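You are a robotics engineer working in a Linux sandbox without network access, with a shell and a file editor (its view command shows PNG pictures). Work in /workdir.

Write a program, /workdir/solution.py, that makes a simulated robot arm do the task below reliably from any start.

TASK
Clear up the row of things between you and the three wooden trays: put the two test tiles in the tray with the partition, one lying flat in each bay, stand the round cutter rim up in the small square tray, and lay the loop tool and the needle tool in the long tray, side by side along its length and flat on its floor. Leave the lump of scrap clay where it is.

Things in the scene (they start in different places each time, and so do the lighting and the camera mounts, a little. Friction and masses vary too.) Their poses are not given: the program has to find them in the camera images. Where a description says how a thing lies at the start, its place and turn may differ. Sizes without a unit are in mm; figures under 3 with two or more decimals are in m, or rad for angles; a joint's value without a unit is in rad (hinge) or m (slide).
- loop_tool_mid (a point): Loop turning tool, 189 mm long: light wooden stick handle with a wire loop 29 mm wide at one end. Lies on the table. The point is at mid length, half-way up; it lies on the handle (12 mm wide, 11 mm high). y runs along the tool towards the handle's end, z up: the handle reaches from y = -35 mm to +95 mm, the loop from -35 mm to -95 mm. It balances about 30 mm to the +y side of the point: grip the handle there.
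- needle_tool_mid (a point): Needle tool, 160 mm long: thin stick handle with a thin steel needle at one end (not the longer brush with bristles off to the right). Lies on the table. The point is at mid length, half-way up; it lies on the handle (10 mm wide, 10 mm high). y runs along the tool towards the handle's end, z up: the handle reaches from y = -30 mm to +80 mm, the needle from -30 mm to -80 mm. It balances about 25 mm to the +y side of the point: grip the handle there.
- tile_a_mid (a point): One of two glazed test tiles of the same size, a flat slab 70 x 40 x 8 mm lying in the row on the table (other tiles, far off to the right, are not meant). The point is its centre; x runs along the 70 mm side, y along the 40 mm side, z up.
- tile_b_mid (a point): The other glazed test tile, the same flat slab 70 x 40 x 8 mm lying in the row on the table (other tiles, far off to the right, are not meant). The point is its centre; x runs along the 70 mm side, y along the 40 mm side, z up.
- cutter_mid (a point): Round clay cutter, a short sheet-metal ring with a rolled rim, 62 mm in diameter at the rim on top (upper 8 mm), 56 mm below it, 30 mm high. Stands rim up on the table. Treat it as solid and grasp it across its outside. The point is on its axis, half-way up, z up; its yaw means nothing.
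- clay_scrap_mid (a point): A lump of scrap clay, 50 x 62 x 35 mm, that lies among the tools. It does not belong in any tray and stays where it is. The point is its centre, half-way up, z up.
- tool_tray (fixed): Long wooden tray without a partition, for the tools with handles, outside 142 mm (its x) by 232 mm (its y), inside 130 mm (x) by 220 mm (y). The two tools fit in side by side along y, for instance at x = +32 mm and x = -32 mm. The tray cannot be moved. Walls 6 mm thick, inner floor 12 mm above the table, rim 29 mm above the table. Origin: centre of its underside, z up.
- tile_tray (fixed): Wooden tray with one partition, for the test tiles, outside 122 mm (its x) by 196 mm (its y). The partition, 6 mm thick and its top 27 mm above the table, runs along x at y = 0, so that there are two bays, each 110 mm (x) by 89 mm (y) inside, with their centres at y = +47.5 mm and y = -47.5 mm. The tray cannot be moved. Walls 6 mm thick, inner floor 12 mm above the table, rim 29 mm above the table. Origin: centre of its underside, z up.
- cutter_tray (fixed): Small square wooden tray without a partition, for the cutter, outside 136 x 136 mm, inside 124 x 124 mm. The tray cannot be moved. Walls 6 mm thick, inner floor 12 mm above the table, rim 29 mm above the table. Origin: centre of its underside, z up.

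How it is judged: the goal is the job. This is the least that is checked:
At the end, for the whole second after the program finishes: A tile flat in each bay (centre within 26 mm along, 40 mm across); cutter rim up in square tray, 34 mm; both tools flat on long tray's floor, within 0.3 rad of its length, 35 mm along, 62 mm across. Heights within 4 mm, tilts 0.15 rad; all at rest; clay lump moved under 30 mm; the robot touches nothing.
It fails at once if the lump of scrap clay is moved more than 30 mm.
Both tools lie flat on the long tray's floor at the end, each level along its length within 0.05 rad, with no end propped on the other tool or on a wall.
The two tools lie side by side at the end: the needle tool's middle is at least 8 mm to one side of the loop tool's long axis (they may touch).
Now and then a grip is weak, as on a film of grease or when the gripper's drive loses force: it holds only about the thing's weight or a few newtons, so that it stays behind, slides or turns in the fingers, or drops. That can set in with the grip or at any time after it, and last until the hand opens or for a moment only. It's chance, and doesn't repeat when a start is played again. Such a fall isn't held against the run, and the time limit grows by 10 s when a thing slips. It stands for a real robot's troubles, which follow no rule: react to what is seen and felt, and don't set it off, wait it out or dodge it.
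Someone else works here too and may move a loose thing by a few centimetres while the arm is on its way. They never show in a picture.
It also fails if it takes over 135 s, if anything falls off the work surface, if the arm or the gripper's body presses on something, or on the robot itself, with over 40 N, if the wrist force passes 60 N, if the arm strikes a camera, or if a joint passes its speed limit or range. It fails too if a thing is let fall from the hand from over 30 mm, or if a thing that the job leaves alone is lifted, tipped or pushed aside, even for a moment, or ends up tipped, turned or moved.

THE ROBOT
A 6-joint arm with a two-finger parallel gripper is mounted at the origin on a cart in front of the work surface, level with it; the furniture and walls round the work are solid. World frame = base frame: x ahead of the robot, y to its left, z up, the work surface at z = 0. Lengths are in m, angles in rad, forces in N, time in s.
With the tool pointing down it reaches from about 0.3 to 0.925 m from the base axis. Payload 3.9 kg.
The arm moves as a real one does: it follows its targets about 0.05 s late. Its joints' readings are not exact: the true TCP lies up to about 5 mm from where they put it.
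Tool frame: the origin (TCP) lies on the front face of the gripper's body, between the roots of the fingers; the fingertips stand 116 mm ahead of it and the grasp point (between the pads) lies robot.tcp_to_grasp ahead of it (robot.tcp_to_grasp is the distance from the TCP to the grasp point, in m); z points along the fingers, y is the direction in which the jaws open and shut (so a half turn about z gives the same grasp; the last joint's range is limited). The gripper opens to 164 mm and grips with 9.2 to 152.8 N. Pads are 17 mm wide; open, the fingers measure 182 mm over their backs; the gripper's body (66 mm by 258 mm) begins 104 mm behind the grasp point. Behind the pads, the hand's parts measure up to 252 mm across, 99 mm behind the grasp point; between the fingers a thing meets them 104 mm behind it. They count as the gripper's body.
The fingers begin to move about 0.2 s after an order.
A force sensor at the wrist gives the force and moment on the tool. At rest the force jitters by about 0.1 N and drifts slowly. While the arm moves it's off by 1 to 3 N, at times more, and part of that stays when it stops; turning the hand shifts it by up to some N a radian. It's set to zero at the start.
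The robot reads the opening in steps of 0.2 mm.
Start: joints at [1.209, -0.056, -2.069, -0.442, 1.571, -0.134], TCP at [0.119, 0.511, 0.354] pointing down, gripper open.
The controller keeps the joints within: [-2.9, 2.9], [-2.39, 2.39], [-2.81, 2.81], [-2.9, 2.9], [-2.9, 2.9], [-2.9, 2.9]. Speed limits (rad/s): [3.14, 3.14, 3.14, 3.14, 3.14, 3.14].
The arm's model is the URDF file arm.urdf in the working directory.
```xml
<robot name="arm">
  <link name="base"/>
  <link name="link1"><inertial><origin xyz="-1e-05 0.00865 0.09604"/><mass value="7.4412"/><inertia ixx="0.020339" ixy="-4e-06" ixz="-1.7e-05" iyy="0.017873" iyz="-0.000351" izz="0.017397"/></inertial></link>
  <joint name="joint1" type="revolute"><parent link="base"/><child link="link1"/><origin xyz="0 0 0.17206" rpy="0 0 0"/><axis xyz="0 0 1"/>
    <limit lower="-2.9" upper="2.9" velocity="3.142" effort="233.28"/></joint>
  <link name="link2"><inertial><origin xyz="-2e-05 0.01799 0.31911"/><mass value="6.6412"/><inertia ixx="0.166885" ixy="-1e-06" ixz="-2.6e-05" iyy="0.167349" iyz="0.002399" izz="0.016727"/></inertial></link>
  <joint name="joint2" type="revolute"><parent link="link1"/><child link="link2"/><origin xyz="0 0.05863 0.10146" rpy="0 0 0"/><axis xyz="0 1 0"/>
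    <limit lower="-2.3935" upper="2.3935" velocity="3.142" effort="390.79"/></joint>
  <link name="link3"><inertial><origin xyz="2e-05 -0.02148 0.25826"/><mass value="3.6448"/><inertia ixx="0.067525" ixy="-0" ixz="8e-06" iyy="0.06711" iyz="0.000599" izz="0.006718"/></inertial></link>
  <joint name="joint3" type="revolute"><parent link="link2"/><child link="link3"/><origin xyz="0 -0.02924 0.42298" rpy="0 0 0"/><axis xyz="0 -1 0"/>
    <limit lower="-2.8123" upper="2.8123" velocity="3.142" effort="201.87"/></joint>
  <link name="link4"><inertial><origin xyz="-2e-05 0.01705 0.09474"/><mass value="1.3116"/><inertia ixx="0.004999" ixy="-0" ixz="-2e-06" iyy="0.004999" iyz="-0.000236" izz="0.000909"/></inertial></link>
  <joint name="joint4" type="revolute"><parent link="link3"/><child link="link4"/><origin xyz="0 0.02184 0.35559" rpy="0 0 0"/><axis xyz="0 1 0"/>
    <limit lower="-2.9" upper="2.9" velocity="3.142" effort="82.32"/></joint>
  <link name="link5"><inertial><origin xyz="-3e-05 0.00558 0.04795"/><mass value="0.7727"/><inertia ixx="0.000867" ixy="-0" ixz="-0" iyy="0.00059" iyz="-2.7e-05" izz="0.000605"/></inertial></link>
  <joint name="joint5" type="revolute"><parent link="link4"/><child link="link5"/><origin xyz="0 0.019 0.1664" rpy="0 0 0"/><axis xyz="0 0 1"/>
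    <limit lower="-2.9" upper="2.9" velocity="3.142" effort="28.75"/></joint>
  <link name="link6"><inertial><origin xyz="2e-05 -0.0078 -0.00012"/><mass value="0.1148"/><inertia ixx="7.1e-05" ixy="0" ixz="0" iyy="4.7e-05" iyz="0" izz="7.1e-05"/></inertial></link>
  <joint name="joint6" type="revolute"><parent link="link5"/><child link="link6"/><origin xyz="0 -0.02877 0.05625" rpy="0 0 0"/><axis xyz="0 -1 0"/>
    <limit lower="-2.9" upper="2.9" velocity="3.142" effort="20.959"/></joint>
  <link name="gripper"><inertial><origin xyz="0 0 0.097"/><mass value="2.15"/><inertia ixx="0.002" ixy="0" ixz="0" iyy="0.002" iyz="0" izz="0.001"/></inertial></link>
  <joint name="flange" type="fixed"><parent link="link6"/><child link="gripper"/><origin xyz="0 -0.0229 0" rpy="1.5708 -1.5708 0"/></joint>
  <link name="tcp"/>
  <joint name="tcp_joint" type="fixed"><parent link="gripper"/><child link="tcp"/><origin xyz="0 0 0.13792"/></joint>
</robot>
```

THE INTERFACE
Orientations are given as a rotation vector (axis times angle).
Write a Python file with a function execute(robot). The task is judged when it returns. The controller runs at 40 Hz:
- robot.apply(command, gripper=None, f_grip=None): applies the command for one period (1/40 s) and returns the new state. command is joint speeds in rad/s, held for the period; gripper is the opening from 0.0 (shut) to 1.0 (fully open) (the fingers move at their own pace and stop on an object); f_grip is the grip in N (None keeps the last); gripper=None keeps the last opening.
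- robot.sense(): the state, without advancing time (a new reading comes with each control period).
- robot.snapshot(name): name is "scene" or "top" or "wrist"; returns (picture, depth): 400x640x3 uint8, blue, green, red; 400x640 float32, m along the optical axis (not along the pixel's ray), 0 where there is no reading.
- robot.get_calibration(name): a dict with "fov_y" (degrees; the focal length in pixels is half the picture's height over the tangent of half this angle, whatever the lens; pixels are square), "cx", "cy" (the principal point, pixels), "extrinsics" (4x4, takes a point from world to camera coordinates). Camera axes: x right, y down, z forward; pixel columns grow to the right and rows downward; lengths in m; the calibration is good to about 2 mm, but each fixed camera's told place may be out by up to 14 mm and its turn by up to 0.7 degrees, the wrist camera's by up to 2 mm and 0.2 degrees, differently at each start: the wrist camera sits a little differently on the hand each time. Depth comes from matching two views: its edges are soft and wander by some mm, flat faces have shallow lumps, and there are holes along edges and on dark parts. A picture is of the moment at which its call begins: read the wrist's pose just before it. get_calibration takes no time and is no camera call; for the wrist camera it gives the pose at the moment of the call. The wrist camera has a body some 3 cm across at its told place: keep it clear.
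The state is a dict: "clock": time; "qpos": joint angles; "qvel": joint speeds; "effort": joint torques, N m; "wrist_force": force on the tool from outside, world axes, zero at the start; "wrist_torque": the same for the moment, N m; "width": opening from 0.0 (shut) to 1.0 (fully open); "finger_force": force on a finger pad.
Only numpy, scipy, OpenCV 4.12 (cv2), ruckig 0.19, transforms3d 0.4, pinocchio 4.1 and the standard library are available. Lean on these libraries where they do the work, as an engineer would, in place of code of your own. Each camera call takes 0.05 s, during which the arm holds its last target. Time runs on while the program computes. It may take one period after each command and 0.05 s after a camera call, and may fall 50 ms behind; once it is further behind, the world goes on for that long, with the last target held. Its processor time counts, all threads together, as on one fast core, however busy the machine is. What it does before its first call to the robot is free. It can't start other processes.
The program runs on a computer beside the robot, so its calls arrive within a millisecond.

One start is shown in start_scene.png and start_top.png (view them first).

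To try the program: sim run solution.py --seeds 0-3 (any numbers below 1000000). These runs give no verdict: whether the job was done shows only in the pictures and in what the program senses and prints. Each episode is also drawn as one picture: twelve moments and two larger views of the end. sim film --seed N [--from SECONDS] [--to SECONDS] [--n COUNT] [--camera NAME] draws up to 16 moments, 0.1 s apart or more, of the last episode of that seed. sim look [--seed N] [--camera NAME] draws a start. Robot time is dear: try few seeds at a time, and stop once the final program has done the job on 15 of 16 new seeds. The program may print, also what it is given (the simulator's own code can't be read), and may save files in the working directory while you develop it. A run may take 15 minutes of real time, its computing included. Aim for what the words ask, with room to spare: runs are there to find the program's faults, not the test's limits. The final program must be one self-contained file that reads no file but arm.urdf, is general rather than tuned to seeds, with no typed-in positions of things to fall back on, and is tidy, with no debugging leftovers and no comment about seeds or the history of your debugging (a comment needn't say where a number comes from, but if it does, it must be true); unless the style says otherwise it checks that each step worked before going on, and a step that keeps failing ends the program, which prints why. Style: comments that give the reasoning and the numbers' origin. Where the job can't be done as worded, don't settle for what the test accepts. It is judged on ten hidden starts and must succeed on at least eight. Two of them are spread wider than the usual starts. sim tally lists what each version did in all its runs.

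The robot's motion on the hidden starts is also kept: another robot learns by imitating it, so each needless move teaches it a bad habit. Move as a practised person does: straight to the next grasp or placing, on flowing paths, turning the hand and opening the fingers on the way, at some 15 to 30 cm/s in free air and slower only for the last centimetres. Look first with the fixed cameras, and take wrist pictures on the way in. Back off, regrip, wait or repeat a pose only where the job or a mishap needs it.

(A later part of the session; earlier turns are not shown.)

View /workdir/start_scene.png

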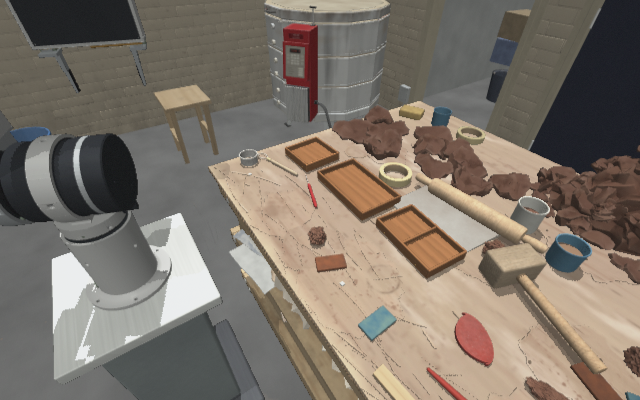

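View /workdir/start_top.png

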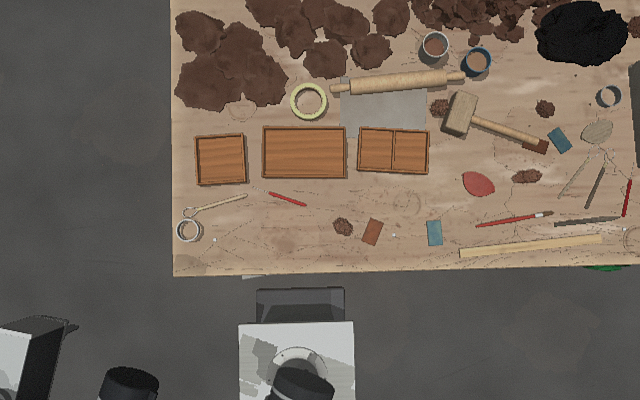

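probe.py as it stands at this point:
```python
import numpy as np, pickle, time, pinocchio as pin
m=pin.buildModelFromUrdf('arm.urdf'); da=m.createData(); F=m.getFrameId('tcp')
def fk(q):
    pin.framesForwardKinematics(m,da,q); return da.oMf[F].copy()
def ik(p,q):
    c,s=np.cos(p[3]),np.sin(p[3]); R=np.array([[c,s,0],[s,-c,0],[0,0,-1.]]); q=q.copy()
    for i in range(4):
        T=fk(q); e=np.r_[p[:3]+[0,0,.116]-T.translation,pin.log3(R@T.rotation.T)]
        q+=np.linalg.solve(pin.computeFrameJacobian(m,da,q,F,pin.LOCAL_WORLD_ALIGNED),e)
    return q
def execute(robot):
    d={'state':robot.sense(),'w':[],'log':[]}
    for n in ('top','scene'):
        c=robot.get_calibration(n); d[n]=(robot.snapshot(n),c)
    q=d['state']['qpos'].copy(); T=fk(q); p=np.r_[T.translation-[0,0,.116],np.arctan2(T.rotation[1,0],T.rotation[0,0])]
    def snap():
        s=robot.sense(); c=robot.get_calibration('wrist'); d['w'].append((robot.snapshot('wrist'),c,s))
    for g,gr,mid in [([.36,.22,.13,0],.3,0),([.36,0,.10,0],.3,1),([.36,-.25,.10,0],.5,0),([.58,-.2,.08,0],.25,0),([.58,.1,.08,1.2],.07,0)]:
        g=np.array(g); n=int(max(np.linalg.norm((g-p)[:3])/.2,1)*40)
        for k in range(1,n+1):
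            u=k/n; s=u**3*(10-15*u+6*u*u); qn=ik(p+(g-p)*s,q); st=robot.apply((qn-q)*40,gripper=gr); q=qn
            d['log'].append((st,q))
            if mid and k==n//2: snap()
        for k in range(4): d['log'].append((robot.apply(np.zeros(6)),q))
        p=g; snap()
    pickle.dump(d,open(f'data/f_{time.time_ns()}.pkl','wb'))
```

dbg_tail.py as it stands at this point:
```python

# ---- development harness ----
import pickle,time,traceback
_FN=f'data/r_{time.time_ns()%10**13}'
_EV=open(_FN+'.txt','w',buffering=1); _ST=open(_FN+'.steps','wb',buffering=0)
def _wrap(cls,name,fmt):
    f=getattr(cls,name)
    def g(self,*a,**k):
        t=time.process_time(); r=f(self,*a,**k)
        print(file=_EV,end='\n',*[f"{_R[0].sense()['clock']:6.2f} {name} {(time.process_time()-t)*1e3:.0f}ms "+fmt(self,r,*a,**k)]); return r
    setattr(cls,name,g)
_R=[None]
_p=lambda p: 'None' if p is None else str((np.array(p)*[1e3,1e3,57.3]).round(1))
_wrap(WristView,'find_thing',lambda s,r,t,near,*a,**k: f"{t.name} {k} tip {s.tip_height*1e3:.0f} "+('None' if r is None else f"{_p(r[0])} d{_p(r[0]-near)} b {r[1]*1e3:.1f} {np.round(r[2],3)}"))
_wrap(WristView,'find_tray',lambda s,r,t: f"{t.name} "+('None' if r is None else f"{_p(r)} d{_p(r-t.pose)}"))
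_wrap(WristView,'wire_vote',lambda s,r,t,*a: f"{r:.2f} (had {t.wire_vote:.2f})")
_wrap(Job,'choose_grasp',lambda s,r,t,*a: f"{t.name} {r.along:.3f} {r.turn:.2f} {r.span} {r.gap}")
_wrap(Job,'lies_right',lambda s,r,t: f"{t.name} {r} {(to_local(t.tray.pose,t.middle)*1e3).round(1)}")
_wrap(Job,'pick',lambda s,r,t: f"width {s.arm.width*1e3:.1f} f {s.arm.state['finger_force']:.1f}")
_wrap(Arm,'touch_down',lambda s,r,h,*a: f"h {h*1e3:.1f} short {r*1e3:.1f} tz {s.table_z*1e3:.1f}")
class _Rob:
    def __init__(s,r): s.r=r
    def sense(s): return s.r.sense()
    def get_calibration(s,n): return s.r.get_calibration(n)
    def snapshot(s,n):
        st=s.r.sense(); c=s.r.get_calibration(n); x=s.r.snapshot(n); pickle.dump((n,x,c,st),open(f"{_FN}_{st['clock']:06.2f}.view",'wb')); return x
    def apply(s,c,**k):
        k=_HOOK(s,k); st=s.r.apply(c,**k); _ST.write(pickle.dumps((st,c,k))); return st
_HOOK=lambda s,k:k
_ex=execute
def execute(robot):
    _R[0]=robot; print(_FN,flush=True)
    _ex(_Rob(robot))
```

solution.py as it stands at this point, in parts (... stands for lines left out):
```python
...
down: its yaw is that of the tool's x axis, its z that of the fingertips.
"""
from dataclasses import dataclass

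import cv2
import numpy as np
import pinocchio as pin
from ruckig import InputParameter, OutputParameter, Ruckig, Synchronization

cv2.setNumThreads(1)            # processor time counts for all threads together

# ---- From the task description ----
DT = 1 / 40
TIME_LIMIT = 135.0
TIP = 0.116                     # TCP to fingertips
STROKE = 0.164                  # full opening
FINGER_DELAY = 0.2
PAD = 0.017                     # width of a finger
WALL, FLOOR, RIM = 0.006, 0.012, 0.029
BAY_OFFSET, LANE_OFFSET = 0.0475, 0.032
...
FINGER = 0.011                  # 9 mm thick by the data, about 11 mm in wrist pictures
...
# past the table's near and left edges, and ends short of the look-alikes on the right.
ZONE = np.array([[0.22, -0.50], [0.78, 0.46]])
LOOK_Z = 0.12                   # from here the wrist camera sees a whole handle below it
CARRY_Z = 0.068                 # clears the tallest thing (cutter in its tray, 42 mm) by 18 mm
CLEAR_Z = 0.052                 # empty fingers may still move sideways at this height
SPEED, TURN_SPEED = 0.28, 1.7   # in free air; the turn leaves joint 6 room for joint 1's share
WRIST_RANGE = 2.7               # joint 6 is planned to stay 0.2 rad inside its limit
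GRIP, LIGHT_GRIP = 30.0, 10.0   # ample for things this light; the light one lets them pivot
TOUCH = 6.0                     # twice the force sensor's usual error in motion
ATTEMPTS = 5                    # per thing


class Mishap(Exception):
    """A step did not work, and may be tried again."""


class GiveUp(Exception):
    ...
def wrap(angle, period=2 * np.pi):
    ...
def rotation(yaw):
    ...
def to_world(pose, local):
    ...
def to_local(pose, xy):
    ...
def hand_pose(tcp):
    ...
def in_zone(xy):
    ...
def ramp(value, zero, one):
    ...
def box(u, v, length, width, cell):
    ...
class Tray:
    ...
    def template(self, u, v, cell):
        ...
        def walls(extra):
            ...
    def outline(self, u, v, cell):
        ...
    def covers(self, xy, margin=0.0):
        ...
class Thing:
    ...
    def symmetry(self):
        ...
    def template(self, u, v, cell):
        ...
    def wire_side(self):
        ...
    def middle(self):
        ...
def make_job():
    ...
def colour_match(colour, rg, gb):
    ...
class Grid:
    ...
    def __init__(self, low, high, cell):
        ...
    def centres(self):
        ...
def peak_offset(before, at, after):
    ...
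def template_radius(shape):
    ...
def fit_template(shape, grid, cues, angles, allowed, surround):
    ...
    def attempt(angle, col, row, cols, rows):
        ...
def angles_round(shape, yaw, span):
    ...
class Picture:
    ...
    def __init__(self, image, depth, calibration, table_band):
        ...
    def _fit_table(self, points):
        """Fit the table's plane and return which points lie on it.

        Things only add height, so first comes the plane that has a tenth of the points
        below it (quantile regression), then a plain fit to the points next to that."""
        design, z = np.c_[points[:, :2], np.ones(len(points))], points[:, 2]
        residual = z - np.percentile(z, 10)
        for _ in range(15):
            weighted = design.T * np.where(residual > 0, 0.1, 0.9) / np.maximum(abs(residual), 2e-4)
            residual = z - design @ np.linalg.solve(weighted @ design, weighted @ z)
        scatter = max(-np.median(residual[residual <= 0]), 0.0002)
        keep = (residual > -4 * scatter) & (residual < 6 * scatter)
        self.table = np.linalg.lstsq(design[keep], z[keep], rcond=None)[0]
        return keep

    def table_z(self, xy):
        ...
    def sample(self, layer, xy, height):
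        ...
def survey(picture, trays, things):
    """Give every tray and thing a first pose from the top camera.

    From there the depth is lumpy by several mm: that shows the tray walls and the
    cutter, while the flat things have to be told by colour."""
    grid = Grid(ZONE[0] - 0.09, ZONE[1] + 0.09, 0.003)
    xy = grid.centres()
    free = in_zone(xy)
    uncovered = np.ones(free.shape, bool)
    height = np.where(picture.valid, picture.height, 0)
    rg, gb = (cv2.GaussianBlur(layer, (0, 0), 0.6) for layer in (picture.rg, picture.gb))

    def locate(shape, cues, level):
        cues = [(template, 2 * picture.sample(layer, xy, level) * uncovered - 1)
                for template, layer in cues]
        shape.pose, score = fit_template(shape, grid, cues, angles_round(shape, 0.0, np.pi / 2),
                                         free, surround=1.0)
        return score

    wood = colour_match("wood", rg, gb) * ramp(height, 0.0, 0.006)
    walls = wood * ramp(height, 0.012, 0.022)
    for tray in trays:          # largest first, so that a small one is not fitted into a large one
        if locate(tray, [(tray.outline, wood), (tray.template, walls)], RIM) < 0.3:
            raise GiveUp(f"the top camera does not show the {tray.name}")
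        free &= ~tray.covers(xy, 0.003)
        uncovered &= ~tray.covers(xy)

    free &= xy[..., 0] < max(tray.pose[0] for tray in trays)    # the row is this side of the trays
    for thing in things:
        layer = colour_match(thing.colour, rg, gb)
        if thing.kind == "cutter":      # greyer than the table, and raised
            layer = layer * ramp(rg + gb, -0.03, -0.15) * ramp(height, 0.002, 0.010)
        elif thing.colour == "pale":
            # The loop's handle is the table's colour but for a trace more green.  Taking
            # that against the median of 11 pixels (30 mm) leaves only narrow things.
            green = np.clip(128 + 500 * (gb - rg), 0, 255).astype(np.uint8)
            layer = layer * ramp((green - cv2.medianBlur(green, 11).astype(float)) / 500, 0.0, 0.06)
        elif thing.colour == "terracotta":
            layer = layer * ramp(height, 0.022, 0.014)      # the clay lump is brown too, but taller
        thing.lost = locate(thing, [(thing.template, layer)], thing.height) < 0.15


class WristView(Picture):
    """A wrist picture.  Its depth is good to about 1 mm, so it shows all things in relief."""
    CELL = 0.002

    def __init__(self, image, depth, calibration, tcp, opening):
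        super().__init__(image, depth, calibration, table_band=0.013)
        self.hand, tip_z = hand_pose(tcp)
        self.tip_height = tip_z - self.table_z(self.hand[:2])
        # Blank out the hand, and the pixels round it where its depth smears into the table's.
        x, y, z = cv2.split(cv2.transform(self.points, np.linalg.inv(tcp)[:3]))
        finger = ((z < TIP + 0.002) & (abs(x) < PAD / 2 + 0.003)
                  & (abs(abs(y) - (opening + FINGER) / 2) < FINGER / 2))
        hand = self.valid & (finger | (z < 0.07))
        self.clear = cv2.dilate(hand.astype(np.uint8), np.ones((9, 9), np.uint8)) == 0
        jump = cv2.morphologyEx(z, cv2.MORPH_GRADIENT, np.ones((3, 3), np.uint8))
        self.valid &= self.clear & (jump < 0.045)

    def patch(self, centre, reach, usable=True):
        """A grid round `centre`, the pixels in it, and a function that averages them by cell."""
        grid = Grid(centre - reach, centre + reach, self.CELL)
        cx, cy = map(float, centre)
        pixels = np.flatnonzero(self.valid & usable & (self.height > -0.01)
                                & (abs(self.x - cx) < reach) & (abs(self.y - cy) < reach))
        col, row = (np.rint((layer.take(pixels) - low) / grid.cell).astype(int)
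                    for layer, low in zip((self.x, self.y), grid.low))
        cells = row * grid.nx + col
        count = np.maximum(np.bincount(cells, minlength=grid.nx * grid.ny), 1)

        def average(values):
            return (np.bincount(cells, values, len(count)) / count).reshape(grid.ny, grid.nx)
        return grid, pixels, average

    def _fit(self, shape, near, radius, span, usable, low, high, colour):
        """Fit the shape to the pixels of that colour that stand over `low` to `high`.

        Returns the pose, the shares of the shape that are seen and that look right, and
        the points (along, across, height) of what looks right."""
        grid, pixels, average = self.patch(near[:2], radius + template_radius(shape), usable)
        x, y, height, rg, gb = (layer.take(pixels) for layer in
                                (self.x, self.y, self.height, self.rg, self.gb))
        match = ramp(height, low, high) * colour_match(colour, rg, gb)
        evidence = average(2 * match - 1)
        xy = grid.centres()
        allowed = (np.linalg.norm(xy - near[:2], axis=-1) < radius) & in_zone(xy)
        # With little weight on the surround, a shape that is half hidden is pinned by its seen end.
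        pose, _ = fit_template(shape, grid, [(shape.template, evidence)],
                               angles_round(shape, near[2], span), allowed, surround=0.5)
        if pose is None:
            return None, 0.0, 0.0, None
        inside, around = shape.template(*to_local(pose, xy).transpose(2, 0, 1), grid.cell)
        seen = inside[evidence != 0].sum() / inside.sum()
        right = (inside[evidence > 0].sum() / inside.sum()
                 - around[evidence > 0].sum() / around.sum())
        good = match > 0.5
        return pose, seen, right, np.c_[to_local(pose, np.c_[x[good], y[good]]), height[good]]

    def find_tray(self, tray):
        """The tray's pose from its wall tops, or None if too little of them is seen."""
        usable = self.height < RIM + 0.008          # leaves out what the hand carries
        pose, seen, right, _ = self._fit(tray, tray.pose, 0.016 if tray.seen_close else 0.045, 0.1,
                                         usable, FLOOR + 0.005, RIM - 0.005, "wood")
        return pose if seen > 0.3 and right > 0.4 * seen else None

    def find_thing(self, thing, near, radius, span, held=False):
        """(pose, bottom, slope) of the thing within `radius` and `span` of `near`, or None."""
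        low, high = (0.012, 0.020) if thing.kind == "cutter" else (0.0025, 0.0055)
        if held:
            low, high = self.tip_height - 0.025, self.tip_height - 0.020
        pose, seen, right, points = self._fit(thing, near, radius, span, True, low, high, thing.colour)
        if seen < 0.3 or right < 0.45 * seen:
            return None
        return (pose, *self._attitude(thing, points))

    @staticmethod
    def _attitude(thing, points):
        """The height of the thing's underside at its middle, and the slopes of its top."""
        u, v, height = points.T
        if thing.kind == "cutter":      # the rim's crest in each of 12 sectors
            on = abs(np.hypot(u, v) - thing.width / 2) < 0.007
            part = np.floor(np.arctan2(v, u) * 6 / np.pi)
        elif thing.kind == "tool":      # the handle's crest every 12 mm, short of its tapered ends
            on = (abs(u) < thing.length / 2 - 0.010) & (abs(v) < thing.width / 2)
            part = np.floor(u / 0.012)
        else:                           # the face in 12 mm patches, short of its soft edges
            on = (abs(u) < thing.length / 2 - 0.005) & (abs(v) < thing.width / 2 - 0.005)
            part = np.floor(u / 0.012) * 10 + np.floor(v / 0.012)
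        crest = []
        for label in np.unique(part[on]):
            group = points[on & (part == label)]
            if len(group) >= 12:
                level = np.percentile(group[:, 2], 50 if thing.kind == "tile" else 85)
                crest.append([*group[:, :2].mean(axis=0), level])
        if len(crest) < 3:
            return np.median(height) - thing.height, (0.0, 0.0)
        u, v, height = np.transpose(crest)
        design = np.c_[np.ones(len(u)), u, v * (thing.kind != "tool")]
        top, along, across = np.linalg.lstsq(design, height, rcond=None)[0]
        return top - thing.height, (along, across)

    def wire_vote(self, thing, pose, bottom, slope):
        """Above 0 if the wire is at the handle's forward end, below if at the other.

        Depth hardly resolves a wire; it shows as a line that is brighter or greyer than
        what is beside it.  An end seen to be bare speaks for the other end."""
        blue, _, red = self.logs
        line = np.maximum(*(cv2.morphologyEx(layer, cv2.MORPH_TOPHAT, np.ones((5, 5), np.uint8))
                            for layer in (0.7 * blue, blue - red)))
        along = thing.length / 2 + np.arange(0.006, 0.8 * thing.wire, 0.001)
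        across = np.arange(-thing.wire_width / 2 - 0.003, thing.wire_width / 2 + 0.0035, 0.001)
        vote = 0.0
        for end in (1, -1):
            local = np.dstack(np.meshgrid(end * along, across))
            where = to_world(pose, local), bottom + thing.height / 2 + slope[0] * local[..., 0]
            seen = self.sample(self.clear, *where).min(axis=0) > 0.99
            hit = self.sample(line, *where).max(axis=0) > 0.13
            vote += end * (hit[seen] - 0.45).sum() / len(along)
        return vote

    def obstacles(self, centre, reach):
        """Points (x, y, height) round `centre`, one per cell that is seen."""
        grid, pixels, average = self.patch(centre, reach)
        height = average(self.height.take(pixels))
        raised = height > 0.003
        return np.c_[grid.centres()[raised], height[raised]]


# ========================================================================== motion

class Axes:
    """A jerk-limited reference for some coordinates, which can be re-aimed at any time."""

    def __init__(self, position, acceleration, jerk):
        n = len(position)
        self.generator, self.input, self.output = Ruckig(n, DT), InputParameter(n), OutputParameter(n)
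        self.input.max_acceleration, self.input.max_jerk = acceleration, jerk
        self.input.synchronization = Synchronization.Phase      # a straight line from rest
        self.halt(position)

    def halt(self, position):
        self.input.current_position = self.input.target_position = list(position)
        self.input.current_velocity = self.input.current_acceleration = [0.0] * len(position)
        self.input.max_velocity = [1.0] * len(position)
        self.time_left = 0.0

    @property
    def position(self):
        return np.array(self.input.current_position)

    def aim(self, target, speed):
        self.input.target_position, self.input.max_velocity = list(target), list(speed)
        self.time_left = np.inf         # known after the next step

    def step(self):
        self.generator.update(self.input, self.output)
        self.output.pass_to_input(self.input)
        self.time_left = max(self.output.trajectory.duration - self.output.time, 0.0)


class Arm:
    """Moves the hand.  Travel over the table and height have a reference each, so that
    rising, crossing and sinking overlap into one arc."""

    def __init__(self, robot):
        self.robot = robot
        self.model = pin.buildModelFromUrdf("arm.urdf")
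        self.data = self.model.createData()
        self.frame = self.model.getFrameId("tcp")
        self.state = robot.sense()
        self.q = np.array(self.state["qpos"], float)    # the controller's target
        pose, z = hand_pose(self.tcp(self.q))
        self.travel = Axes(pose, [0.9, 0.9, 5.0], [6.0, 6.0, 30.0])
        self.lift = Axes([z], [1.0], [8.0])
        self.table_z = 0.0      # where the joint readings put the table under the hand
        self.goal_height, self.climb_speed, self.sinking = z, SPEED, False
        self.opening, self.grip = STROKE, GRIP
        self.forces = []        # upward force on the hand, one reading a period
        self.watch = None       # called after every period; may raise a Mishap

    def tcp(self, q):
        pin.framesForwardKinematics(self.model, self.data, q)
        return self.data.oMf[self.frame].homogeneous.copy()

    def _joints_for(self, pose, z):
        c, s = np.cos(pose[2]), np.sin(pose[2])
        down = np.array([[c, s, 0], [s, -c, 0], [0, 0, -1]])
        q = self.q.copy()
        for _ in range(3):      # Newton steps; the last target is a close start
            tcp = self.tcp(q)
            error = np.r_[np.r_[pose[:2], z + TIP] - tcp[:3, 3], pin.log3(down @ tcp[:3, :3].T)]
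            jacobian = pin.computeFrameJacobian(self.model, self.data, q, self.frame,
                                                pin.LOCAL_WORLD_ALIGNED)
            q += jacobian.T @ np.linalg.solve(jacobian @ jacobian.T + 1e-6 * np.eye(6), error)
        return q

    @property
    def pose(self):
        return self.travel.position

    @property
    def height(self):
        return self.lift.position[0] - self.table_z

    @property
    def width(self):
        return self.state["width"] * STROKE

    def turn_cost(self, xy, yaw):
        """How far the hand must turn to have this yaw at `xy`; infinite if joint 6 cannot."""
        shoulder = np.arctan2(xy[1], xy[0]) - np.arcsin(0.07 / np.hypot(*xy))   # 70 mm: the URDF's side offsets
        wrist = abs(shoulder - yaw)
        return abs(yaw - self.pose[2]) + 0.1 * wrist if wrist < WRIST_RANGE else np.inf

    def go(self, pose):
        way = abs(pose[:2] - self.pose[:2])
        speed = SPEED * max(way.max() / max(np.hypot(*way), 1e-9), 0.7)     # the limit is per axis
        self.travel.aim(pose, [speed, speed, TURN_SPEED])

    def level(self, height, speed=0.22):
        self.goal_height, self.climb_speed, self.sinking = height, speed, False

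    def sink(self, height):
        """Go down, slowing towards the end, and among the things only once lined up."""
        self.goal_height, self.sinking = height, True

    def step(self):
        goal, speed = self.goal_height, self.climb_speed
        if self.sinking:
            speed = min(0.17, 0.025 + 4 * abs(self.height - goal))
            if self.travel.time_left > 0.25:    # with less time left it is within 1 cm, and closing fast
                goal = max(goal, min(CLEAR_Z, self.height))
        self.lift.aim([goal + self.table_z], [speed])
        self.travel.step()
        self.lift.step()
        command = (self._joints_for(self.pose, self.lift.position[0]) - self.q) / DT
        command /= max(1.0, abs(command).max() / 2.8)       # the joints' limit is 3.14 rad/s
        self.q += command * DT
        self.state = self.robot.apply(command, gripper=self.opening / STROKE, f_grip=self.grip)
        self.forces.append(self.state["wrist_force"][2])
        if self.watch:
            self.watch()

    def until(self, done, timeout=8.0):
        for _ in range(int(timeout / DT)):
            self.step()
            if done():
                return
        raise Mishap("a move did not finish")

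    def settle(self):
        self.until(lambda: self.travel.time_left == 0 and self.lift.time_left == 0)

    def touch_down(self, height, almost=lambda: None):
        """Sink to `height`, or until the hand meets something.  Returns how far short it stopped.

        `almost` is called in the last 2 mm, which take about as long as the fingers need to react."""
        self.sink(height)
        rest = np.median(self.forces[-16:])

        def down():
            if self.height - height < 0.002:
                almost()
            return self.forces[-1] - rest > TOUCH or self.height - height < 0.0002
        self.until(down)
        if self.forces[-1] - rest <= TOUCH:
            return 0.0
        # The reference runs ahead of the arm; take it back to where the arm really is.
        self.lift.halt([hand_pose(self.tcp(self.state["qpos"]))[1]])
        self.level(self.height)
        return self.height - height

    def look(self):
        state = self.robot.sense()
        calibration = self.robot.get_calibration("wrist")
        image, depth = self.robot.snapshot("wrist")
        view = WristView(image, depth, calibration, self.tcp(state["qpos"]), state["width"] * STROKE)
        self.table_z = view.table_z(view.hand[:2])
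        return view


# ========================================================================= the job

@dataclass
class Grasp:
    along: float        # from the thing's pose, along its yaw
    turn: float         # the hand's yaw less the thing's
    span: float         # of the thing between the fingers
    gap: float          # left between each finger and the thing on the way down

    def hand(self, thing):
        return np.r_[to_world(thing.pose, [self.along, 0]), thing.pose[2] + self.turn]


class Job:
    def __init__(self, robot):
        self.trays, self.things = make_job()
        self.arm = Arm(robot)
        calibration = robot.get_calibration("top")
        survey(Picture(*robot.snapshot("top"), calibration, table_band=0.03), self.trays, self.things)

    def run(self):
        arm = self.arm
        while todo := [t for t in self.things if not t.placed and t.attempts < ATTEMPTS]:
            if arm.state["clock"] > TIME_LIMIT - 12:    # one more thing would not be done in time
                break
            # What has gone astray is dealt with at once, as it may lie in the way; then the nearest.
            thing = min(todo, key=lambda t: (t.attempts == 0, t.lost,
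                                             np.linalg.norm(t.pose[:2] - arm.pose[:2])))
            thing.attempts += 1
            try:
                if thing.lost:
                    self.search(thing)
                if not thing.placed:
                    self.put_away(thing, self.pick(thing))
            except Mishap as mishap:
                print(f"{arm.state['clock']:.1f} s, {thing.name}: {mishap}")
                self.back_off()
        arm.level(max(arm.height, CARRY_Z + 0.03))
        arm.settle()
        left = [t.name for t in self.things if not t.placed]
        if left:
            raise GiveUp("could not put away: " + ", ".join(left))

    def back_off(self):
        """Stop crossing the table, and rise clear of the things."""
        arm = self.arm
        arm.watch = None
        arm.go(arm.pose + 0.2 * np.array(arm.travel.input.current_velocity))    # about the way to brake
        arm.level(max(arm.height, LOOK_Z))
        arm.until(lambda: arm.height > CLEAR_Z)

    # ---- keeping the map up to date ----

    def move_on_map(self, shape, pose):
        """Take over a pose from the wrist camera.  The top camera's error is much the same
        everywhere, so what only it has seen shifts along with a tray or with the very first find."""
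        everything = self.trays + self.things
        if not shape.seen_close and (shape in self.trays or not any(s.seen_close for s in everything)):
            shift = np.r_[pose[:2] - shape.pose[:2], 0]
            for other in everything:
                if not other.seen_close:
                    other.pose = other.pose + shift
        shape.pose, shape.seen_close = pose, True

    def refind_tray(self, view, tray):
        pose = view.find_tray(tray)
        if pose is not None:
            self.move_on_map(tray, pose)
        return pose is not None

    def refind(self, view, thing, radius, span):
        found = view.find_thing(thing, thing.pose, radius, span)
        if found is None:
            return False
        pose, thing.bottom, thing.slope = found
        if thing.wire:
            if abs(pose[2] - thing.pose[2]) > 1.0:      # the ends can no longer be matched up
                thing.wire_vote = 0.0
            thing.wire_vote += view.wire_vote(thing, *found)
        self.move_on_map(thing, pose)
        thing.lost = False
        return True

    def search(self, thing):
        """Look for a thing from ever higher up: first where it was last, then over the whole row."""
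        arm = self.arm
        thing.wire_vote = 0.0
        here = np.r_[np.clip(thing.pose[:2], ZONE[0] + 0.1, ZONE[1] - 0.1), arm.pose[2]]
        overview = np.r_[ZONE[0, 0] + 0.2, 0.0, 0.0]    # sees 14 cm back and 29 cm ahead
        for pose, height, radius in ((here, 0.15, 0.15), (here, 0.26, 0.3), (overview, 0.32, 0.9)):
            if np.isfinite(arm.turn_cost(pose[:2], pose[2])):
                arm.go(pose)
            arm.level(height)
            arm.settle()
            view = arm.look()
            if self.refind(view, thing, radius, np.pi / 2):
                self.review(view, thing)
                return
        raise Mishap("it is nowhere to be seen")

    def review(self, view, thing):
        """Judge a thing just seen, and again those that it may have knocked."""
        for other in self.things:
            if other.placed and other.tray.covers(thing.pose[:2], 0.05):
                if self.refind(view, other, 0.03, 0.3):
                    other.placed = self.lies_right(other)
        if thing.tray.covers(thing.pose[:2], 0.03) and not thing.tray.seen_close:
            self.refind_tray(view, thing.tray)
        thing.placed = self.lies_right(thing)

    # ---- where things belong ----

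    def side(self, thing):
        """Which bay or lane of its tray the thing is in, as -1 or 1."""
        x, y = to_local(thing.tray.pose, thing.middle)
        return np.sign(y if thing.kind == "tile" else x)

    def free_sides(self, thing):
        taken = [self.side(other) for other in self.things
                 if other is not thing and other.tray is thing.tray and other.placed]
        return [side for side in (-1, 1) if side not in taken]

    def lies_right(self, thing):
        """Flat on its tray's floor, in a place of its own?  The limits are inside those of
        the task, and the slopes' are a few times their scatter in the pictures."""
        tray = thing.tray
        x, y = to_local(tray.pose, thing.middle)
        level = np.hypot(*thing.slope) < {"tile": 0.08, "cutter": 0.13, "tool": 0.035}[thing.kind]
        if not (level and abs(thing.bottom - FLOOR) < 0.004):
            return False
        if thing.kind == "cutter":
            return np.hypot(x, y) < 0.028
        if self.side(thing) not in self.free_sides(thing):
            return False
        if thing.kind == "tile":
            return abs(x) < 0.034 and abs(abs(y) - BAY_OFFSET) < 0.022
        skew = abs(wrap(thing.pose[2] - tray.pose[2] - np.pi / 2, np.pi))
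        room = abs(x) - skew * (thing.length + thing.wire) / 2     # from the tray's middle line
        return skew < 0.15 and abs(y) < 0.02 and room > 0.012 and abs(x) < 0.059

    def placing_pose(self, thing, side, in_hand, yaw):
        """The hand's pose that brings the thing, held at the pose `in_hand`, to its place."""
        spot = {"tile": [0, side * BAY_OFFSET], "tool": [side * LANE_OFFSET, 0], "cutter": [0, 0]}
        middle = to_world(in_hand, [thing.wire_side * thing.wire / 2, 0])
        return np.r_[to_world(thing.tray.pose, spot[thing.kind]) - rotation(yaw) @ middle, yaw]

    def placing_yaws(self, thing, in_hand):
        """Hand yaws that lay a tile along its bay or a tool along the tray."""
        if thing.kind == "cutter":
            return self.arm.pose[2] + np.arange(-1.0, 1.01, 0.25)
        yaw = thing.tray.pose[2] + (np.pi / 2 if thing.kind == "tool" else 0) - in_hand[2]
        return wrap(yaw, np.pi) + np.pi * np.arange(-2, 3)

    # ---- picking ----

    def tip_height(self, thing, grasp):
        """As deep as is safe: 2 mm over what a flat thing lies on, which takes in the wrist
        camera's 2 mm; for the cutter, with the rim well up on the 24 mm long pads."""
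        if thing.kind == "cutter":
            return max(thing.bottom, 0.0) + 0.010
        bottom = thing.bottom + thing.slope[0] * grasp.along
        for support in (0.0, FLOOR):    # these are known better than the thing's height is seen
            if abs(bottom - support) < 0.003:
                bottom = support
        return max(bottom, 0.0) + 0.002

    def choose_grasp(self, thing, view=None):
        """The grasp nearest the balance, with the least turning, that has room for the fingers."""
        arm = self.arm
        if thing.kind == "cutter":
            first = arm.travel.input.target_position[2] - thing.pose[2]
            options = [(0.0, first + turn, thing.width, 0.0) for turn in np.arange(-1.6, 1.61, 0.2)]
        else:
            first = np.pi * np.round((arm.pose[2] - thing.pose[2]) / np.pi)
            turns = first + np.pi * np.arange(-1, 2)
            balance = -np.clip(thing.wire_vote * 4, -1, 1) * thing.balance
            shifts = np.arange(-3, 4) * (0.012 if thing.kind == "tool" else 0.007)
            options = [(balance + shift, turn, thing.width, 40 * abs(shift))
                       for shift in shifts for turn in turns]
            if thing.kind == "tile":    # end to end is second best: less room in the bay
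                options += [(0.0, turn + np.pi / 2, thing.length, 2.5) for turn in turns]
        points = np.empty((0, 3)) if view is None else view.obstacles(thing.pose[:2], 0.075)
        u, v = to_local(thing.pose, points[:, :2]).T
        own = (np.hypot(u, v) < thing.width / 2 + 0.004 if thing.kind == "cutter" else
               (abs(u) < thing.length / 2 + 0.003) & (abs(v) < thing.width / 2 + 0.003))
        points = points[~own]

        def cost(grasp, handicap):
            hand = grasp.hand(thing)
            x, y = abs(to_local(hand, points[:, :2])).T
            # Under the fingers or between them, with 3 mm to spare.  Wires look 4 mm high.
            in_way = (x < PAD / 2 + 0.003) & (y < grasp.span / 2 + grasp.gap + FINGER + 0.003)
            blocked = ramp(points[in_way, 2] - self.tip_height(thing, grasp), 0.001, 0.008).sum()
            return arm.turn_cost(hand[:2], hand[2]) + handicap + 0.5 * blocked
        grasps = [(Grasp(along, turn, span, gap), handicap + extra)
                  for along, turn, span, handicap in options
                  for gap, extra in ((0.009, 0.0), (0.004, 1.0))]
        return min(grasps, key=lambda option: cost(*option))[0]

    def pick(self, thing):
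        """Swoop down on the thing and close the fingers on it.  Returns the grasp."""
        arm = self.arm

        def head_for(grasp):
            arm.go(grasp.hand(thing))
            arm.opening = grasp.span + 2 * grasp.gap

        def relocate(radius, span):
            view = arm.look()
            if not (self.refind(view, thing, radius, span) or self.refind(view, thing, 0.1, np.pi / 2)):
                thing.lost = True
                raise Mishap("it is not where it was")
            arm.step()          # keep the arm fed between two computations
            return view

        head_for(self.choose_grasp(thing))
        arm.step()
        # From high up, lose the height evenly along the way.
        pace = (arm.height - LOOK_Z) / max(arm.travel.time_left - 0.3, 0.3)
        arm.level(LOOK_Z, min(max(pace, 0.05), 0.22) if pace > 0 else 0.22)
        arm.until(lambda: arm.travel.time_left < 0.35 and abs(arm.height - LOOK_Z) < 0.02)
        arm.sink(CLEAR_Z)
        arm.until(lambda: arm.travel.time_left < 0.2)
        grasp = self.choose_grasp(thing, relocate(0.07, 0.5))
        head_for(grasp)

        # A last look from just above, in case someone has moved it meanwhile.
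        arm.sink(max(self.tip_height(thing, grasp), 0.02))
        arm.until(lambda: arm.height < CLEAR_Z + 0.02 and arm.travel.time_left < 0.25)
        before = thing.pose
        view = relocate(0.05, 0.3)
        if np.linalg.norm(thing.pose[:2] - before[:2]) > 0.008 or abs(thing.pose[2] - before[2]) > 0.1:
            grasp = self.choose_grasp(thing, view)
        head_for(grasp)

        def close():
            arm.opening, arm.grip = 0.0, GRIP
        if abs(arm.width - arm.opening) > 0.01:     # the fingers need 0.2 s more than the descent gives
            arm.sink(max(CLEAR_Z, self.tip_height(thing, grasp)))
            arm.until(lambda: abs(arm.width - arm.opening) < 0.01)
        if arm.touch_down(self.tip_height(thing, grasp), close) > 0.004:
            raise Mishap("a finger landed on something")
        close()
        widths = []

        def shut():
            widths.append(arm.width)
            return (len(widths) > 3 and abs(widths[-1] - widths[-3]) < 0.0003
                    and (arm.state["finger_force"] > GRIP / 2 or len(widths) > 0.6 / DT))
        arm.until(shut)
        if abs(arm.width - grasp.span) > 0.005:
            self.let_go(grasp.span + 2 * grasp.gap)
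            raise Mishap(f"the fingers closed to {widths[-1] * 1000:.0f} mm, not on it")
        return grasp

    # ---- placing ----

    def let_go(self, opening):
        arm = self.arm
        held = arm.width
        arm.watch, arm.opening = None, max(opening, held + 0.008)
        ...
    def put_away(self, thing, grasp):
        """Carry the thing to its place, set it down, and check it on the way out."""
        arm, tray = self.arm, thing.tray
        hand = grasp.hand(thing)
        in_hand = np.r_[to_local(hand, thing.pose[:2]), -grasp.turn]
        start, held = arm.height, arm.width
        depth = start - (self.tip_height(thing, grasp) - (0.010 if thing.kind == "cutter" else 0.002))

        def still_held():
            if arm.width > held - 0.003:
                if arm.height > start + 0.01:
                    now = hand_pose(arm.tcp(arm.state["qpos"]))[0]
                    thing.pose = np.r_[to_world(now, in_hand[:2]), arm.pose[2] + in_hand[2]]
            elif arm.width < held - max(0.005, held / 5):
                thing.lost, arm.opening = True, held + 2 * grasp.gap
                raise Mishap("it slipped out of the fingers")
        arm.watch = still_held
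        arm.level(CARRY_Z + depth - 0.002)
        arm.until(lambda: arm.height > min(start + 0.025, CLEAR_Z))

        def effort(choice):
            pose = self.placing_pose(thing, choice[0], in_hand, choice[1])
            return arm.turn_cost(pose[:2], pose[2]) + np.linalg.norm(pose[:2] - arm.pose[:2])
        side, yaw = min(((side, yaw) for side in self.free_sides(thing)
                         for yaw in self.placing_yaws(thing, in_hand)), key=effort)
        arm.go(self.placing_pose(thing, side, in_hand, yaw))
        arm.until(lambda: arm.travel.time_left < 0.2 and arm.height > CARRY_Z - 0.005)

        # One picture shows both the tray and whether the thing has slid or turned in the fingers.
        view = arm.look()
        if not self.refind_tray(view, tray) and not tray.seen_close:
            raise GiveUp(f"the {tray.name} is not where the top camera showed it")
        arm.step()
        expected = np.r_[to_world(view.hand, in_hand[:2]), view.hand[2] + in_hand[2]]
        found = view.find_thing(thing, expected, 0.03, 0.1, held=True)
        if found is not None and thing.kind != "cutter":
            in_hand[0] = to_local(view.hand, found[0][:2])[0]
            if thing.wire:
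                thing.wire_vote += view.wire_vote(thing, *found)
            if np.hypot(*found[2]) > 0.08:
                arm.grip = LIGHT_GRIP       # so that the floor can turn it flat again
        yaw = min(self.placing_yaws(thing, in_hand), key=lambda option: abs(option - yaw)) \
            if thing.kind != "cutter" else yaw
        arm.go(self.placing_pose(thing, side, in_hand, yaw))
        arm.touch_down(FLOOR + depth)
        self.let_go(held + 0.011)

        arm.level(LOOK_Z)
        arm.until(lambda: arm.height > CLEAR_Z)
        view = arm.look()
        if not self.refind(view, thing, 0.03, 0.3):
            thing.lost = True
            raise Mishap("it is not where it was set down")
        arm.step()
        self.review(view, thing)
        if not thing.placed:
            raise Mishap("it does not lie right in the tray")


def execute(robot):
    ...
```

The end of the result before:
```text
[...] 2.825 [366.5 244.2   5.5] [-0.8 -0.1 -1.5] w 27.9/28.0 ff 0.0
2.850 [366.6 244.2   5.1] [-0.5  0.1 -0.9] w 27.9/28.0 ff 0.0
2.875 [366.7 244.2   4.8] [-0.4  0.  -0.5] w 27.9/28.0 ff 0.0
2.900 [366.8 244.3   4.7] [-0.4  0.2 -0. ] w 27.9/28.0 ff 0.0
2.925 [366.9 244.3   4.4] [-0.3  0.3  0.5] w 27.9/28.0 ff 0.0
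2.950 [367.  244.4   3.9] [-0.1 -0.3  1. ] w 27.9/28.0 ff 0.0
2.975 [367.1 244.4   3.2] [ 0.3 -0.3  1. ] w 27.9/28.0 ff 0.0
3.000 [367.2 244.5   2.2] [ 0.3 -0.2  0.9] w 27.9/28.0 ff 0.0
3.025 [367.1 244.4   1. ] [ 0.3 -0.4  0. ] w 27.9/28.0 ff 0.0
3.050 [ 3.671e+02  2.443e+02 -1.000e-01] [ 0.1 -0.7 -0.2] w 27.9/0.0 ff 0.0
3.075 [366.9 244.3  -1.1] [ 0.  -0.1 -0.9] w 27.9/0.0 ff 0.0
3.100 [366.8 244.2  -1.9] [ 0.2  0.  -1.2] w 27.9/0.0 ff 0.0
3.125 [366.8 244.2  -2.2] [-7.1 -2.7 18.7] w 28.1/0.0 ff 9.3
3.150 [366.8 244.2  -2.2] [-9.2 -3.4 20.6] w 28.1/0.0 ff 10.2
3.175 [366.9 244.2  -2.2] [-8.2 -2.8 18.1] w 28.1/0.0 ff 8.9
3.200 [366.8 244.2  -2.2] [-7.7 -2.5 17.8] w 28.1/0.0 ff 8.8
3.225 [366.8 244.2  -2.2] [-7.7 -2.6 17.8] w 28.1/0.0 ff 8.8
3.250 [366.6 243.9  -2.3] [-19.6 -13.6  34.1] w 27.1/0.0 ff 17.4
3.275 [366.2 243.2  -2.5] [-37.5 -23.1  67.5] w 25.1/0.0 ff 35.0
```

```bash
cd /workdir; cat > vw.py <<'E'
import pickle,sys,glob,cv2,numpy as np
import solution as S
from probe import fk
def view(fn):
    n,(im,dep),c,s=pickle.load(open(fn,'rb')); return im,S.WristView(im,dep,c,fk(s['qpos']).homogeneous,s['width']*.164)
if __name__=='__main__':
  out=[]; top=float(sys.argv[1])
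  for fn in sys.argv[2:]:
    im,v=view(fn); h=cv2.applyColorMap(np.clip((v.height*1e3+2)/(top+2)*255,0,255).astype('u1'),cv2.COLORMAP_TURBO); h[~v.valid]=0
    r=np.hstack([cv2.resize(x[40:260,110:460],None,fx=2,fy=2,interpolation=0) for x in (im,h)]); cv2.putText(r,fn[-11:-5],(5,20),0,.7,(255,0,0),2); out.append(r); print(fn,v.table,v.tip_height)
  cv2.imwrite('m.png',np.vstack(out))
E
python3 vw.py 10 $(ls data/r_3996971995825_*.view | tail -2)
```

View /workdir/m.png

```text
data/r_3996971995825_001.95.view [-0.00769207 -0.00723913 -0.00023368] 0.1273323879895515
data/r_3996971995825_002.30.view [-0.00852351 -0.00648269 -0.00017942] 0.07735432154103322
```

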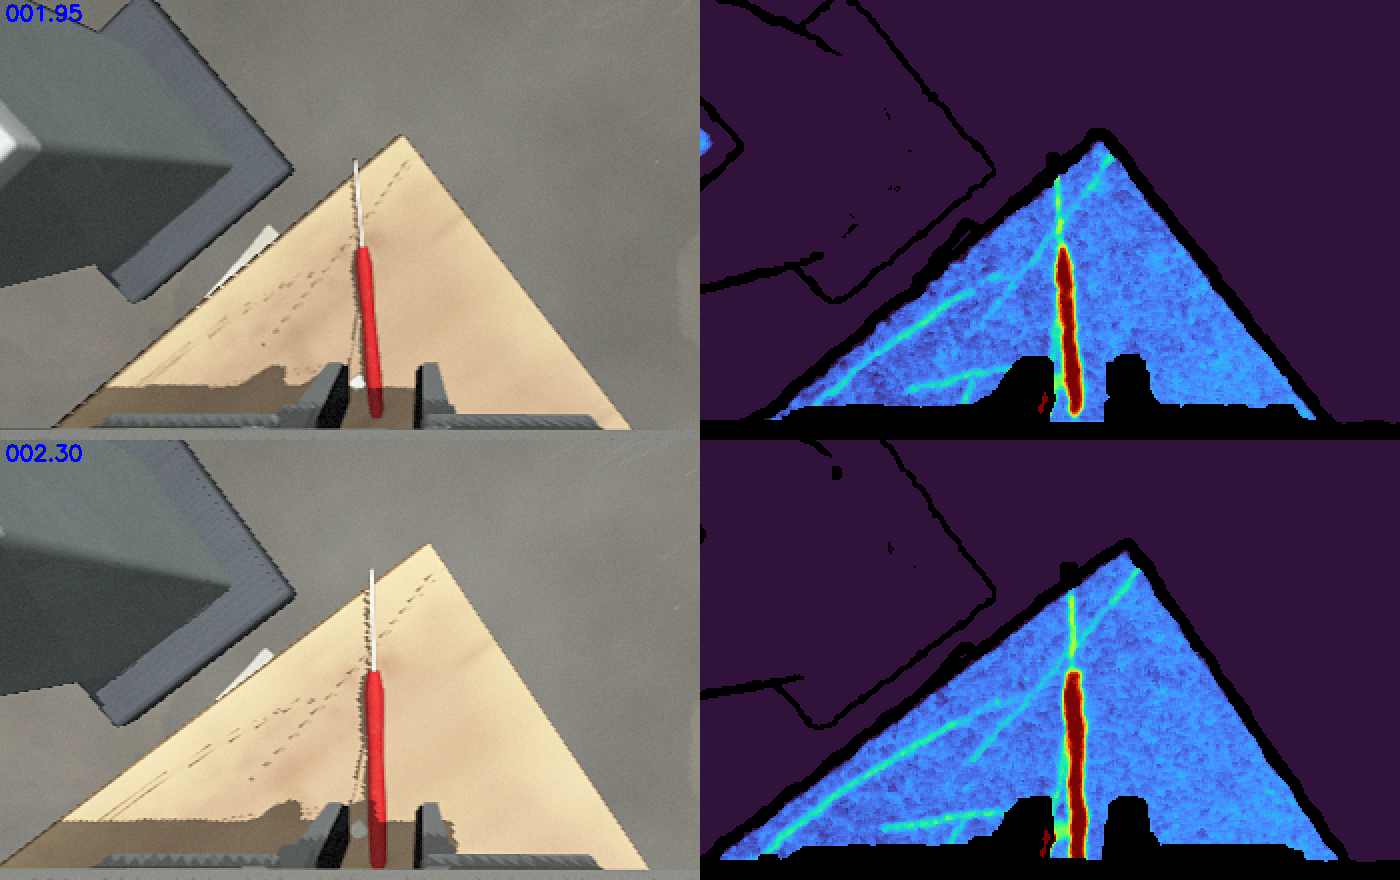

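```bash
cd /workdir; cat > t4.py <<'E'
import pickle,glob,cv2,numpy as np
import solution as S
from probe import fk
for fn in sorted(glob.glob('data/f_*')):
    d=pickle.load(open(fn,'rb'))
    for (im,dep),c,s in d['w']:
        v=S.WristView(im,dep,c,fk(s['qpos']).homogeneous,s['width']*.164)
        m=v.valid&(S.colour_match('wood',v.rg,v.gb)>.9)&(abs(v.height-.012)<.004)
        print(round(np.median(v.height[m])*1e3,1) if m.sum()>2000 else '-',end=' ')
    print()
E
python3 t4.py
python3 - <<'E'
s=open('solution.py').read()
def rep(a,b):
    global s
    assert s.count(a)==1,a
    s=s.replace(a,b)
rep("from ruckig import InputParameter,","from ruckig import ControlInterface, InputParameter,")
rep('''GRIP, LIGHT_GRIP = 30.0, 10.0   # ample for things this light; the light one lets them pivot
TOUCH = 6.0                     # twice the force sensor's usual error in motion
''','''# 16 N is ample for things this light, and lets them slide in the fingers before the wrist
# force gets large.  Under the least grip there is, they also pivot easily.
GRIP, LIGHT_GRIP = 16.0, 9.2
TOUCH = 5.0                     # above the force sensor's 1 to 3 N of error in motion
CREEP = 0.008                   # the arm is stiff (some 40 N/mm measured), so it meets the table slowly
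TIP_GAP = 0.0015                # under the fingertips; closing while they scrape raises large forces
''')
rep('''        self.table = np.linalg.lstsq(design[keep], z[keep], rcond=None)[0]
''','''        # Things rest 1 mm above the bare wood: the tiles and the trays' floors measure so.
        self.table = np.linalg.lstsq(design[keep], z[keep] + 0.001, rcond=None)[0]
''')
rep("(0.0025, 0.0055)","(0.002, 0.0045)")
rep("raised = height > 0.003","raised = height > 0.002")
rep("Wires look 4 mm high","Wires look 3 mm high")
rep('''        self.input.max_velocity = [1.0] * len(position)
        self.time_left = 0.0
''','''        self.aim(position, [1.0] * len(position))
        self.time_left = 0.0
''')
rep('''    def aim(self, target, speed):
''','''    @property
    def velocity(self):
        return np.array(self.input.current_velocity)

    @property
    def target(self):
        return np.array(self.input.target_position)

    def drive(self, velocity):
        self.input.control_interface = ControlInterface.Velocity
        self.input.target_velocity = list(velocity)

    def aim(self, target, speed):
        self.input.control_interface = ControlInterface.Position
        self.input.target_velocity = [0.0] * len(target)
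''')
rep("np.array(arm.travel.input.current_velocity)","arm.travel.velocity")
rep("arm.travel.input.target_position[2]","arm.travel.target[2]")
rep('''        self.goal_height, self.climb_speed, self.sinking = z, SPEED, False
''','''        self.tip_error = None   # the wrist camera's error in that, once the table has been felt
        self.goal_height, self.climb_speed, self.sinking, self.overrun = z, SPEED, False, 0.0
''')
a=s.index('    def sink(self'); b=s.index('        self.travel.step()\n')
s=s[:a]+'''    def sink(self, height, overrun=0.0):
        """Go down, slowing to a creep at `height`, and stop `overrun` below that."""
        self.goal_height, self.overrun, self.sinking = height, overrun, True

    def _steer_height(self):
        goal, stop = self.goal_height, self.goal_height - self.overrun
        if not self.sinking:
            self.lift.aim([goal + self.table_z], [self.climb_speed])
            return
        # Stay above the things until lined up, or about to be.
        off = abs(self.travel.target - self.pose) @ [1, 1, 0.05]
        if self.travel.time_left > 0.25 and off > 0.006:
            goal = stop = max(goal, min(CLEAR_Z, self.height))
        if self.height - stop < 0.0005:
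            self.lift.aim([stop + self.table_z], [0.05])
        else:                   # look 0.05 s ahead, as the jerk limit makes the speed lag
            ahead = self.height + 0.05 * self.lift.velocity[0] - goal
            self.lift.drive([-np.clip(CREEP + 5 * ahead, CREEP, 0.17)])

    def step(self):
        self._steer_height()
'''+s[b:]
a=s.index('    def touch_down'); b=s.index('    def look(self')
s=s[:a]+'''    @property
    def pressing(self):
        return self.forces[-1] - self.free_force > TOUCH

    def ease_off(self, gap):
        """Stop `gap` above where the hand is; the reference had run on ahead of the arm."""
        z = hand_pose(self.tcp(self.state["qpos"]))[1]
        self.lift.halt([z + 0.0003])
        self.level(z + gap - self.table_z)
        return z - self.table_z

    def touch_down(self, height, overrun=0.0, almost=lambda: None):
        """Sink until the hand is down or meets something.  Returns the height of the touch, if any.

        `almost` is called in the last 1.5 mm, which take about as long as the fingers' delay."""
        self.sink(height, overrun)
        self.free_force = np.median(self.forces[-16:])

        def down():
            left = self.height - (height - overrun)
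            if left < 0.0015:
                almost()
            return self.pressing or left < 0.0002
        self.until(down)
        return self.ease_off(0.0003) if self.pressing else None

'''+s[b:]
rep('''        self.watch = None       # called''','''        self.free_force = 0.0   # the sensor's reading in free air
        self.watch = None       # called''')
rep("self.table_z = view.table_z(view.hand[:2])","self.table_z = view.table_z(view.hand[:2]) + (self.tip_error or 0.0)")
a=s.index('    def tip_height(self'); b=s.index('    def choose_grasp')
s=s[:a]+'''    @staticmethod
    def underside(thing, grasp):
        """The height of the thing's underside where it is gripped."""
        bottom = max(thing.bottom + thing.slope[0] * grasp.along, 0.0)
        # A thing that lies on the table or a tray's floor is there more exactly than it is seen.
        return next((level for level in (0.0, FLOOR) if abs(bottom - level) < 0.004), bottom)

    def tip_height(self, thing, grasp):
        """As deep as is safe on a flat thing; on the cutter, with the rim up on the 24 mm pads."""
        return self.underside(thing, grasp) + (0.010 if thing.kind == "cutter" else TIP_GAP)

'''+s[b:]
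a=s.index('        def close():'); b=s.index('    # ---- placing')
s=s[:a]+'''        if abs(arm.width - arm.opening) > 0.01:     # a change of grasp: let the fingers catch up
            arm.sink(max(CLEAR_Z, self.tip_height(thing, grasp)))
            arm.until(lambda: abs(arm.width - arm.opening) < 0.01)
        self.close_on(thing, grasp)
        return grasp

    def close_on(self, thing, grasp):
        """The last of the descent, and the grip."""
        arm, tip = self.arm, self.tip_height(thing, grasp)

        def close():
            arm.opening, arm.grip = 0.0, GRIP
        if arm.tip_error is None and tip <= FLOOR + TIP_GAP and thing.kind != "cutter":
            # The camera's place on the hand is known to 2 mm only, too coarse for things 8 mm
            # thick.  So the first time, the fingertips go on until they just feel the surface.
            touch = arm.touch_down(tip - TIP_GAP + 0.0025, overrun=0.0055)
            if touch is not None and touch < tip + 0.003:
                arm.tip_error = touch - (tip - TIP_GAP)
                arm.table_z += arm.tip_error
                touch = None
            arm.level(tip)
        else:
            touch = arm.touch_down(tip, almost=close)
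        if touch is not None:
            if touch > tip + 0.003:
                arm.opening = arm.width
                raise Mishap("a finger landed on something")
            arm.level(touch + TIP_GAP)
        close()
        widths = []

        def shut():
            widths.append(arm.width)
            if arm.pressing and arm.lift.time_left == 0:
                arm.ease_off(0.001)
            return (len(widths) > 3 and abs(widths[-1] - widths[-3]) < 0.0003
                    and (arm.state["finger_force"] > GRIP / 2 or len(widths) > 0.7 / DT))
        arm.until(shut)
        if abs(arm.width - grasp.span) > 0.005:
            self.let_go(grasp.span + 2 * grasp.gap)
            raise Mishap(f"the fingers closed to {widths[-1] * 1000:.0f} mm, not on it")

'''+s[b:]
rep('''        depth = start - (self.tip_height(thing, grasp) - (0.010 if thing.kind == "cutter" else 0.002))
''','''        depth = start - self.underside(thing, grasp)    # of the underside, below the fingertips
''')
rep("CARRY_Z + depth - 0.002","CARRY_Z + depth - TIP_GAP")
rep("arm.touch_down(FLOOR + depth)","arm.touch_down(FLOOR + depth)")
open('solution.py','w').write(s)
s=open('dbg_tail.py').read()
s=s.replace('''lambda s,r,h,*a: f"h {h*1e3:.1f} short {r*1e3:.1f} tz''','''lambda s,r,h,*a,**k: f"h {h*1e3:.1f} touch {r and round(r*1e3,1)} tz''')
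open('dbg_tail.py','w').write(s)
E
python3 - <<'E'
import numpy as np, solution as S
class R:
    q=np.array([1.209,-0.056,-2.069,-0.442,1.571,-0.134])
    def sense(s): return dict(qpos=s.q,wrist_force=np.zeros(3),width=1,clock=0)
    def apply(s,c,**k): s.q=s.q+c/40; return s.sense()
a=S.Arm(R()); a.level(.12); a.settle(); a.sink(.0015)
for i in range(58): a.step(); print('%.1f/%.0f'%(a.height*1e3,a.lift.velocity[0]*1e3),end=' ')
E
```

```text
13.3 13.4 13.6 - 13.4 13.3 
13.3 13.5 13.6 13.0 13.4 13.3 
13.3 13.5 13.7 - 13.4 13.3 
120.0/-3 119.8/-10 119.4/-23 118.7/-40 117.4/-62 115.5/-88 113.0/-112 109.9/-134 106.4/-150 102.5/-162 98.3/-168 94.1/-170 89.8/-170 85.6/-170 81.3/-170 77.1/-170 72.8/-170 68.6/-170 64.3/-170 60.1/-170 55.8/-170 51.6/-170 47.3/-170 43.1/-170 38.8/-170 34.6/-168 30.5/-160 26.6/-148 23.2/-130 20.1/-112 17.6/-95 15.4/-80 13.5/-68 12.0/-58 10.6/-50 9.5/-43 8.5/-38 7.6/-34 6.8/-30 6.1/-27 5.4/-24 4.8/-22 4.3/-19 3.9/-17 3.5/-16 3.1/-14 2.8/-12 2.5/-11 2.2/-10 2.0/-9 1.7/-9 1.6/-5 1.5/-0 1.5/0 1.5/0 1.5/0 1.5/0 1.5/0
```

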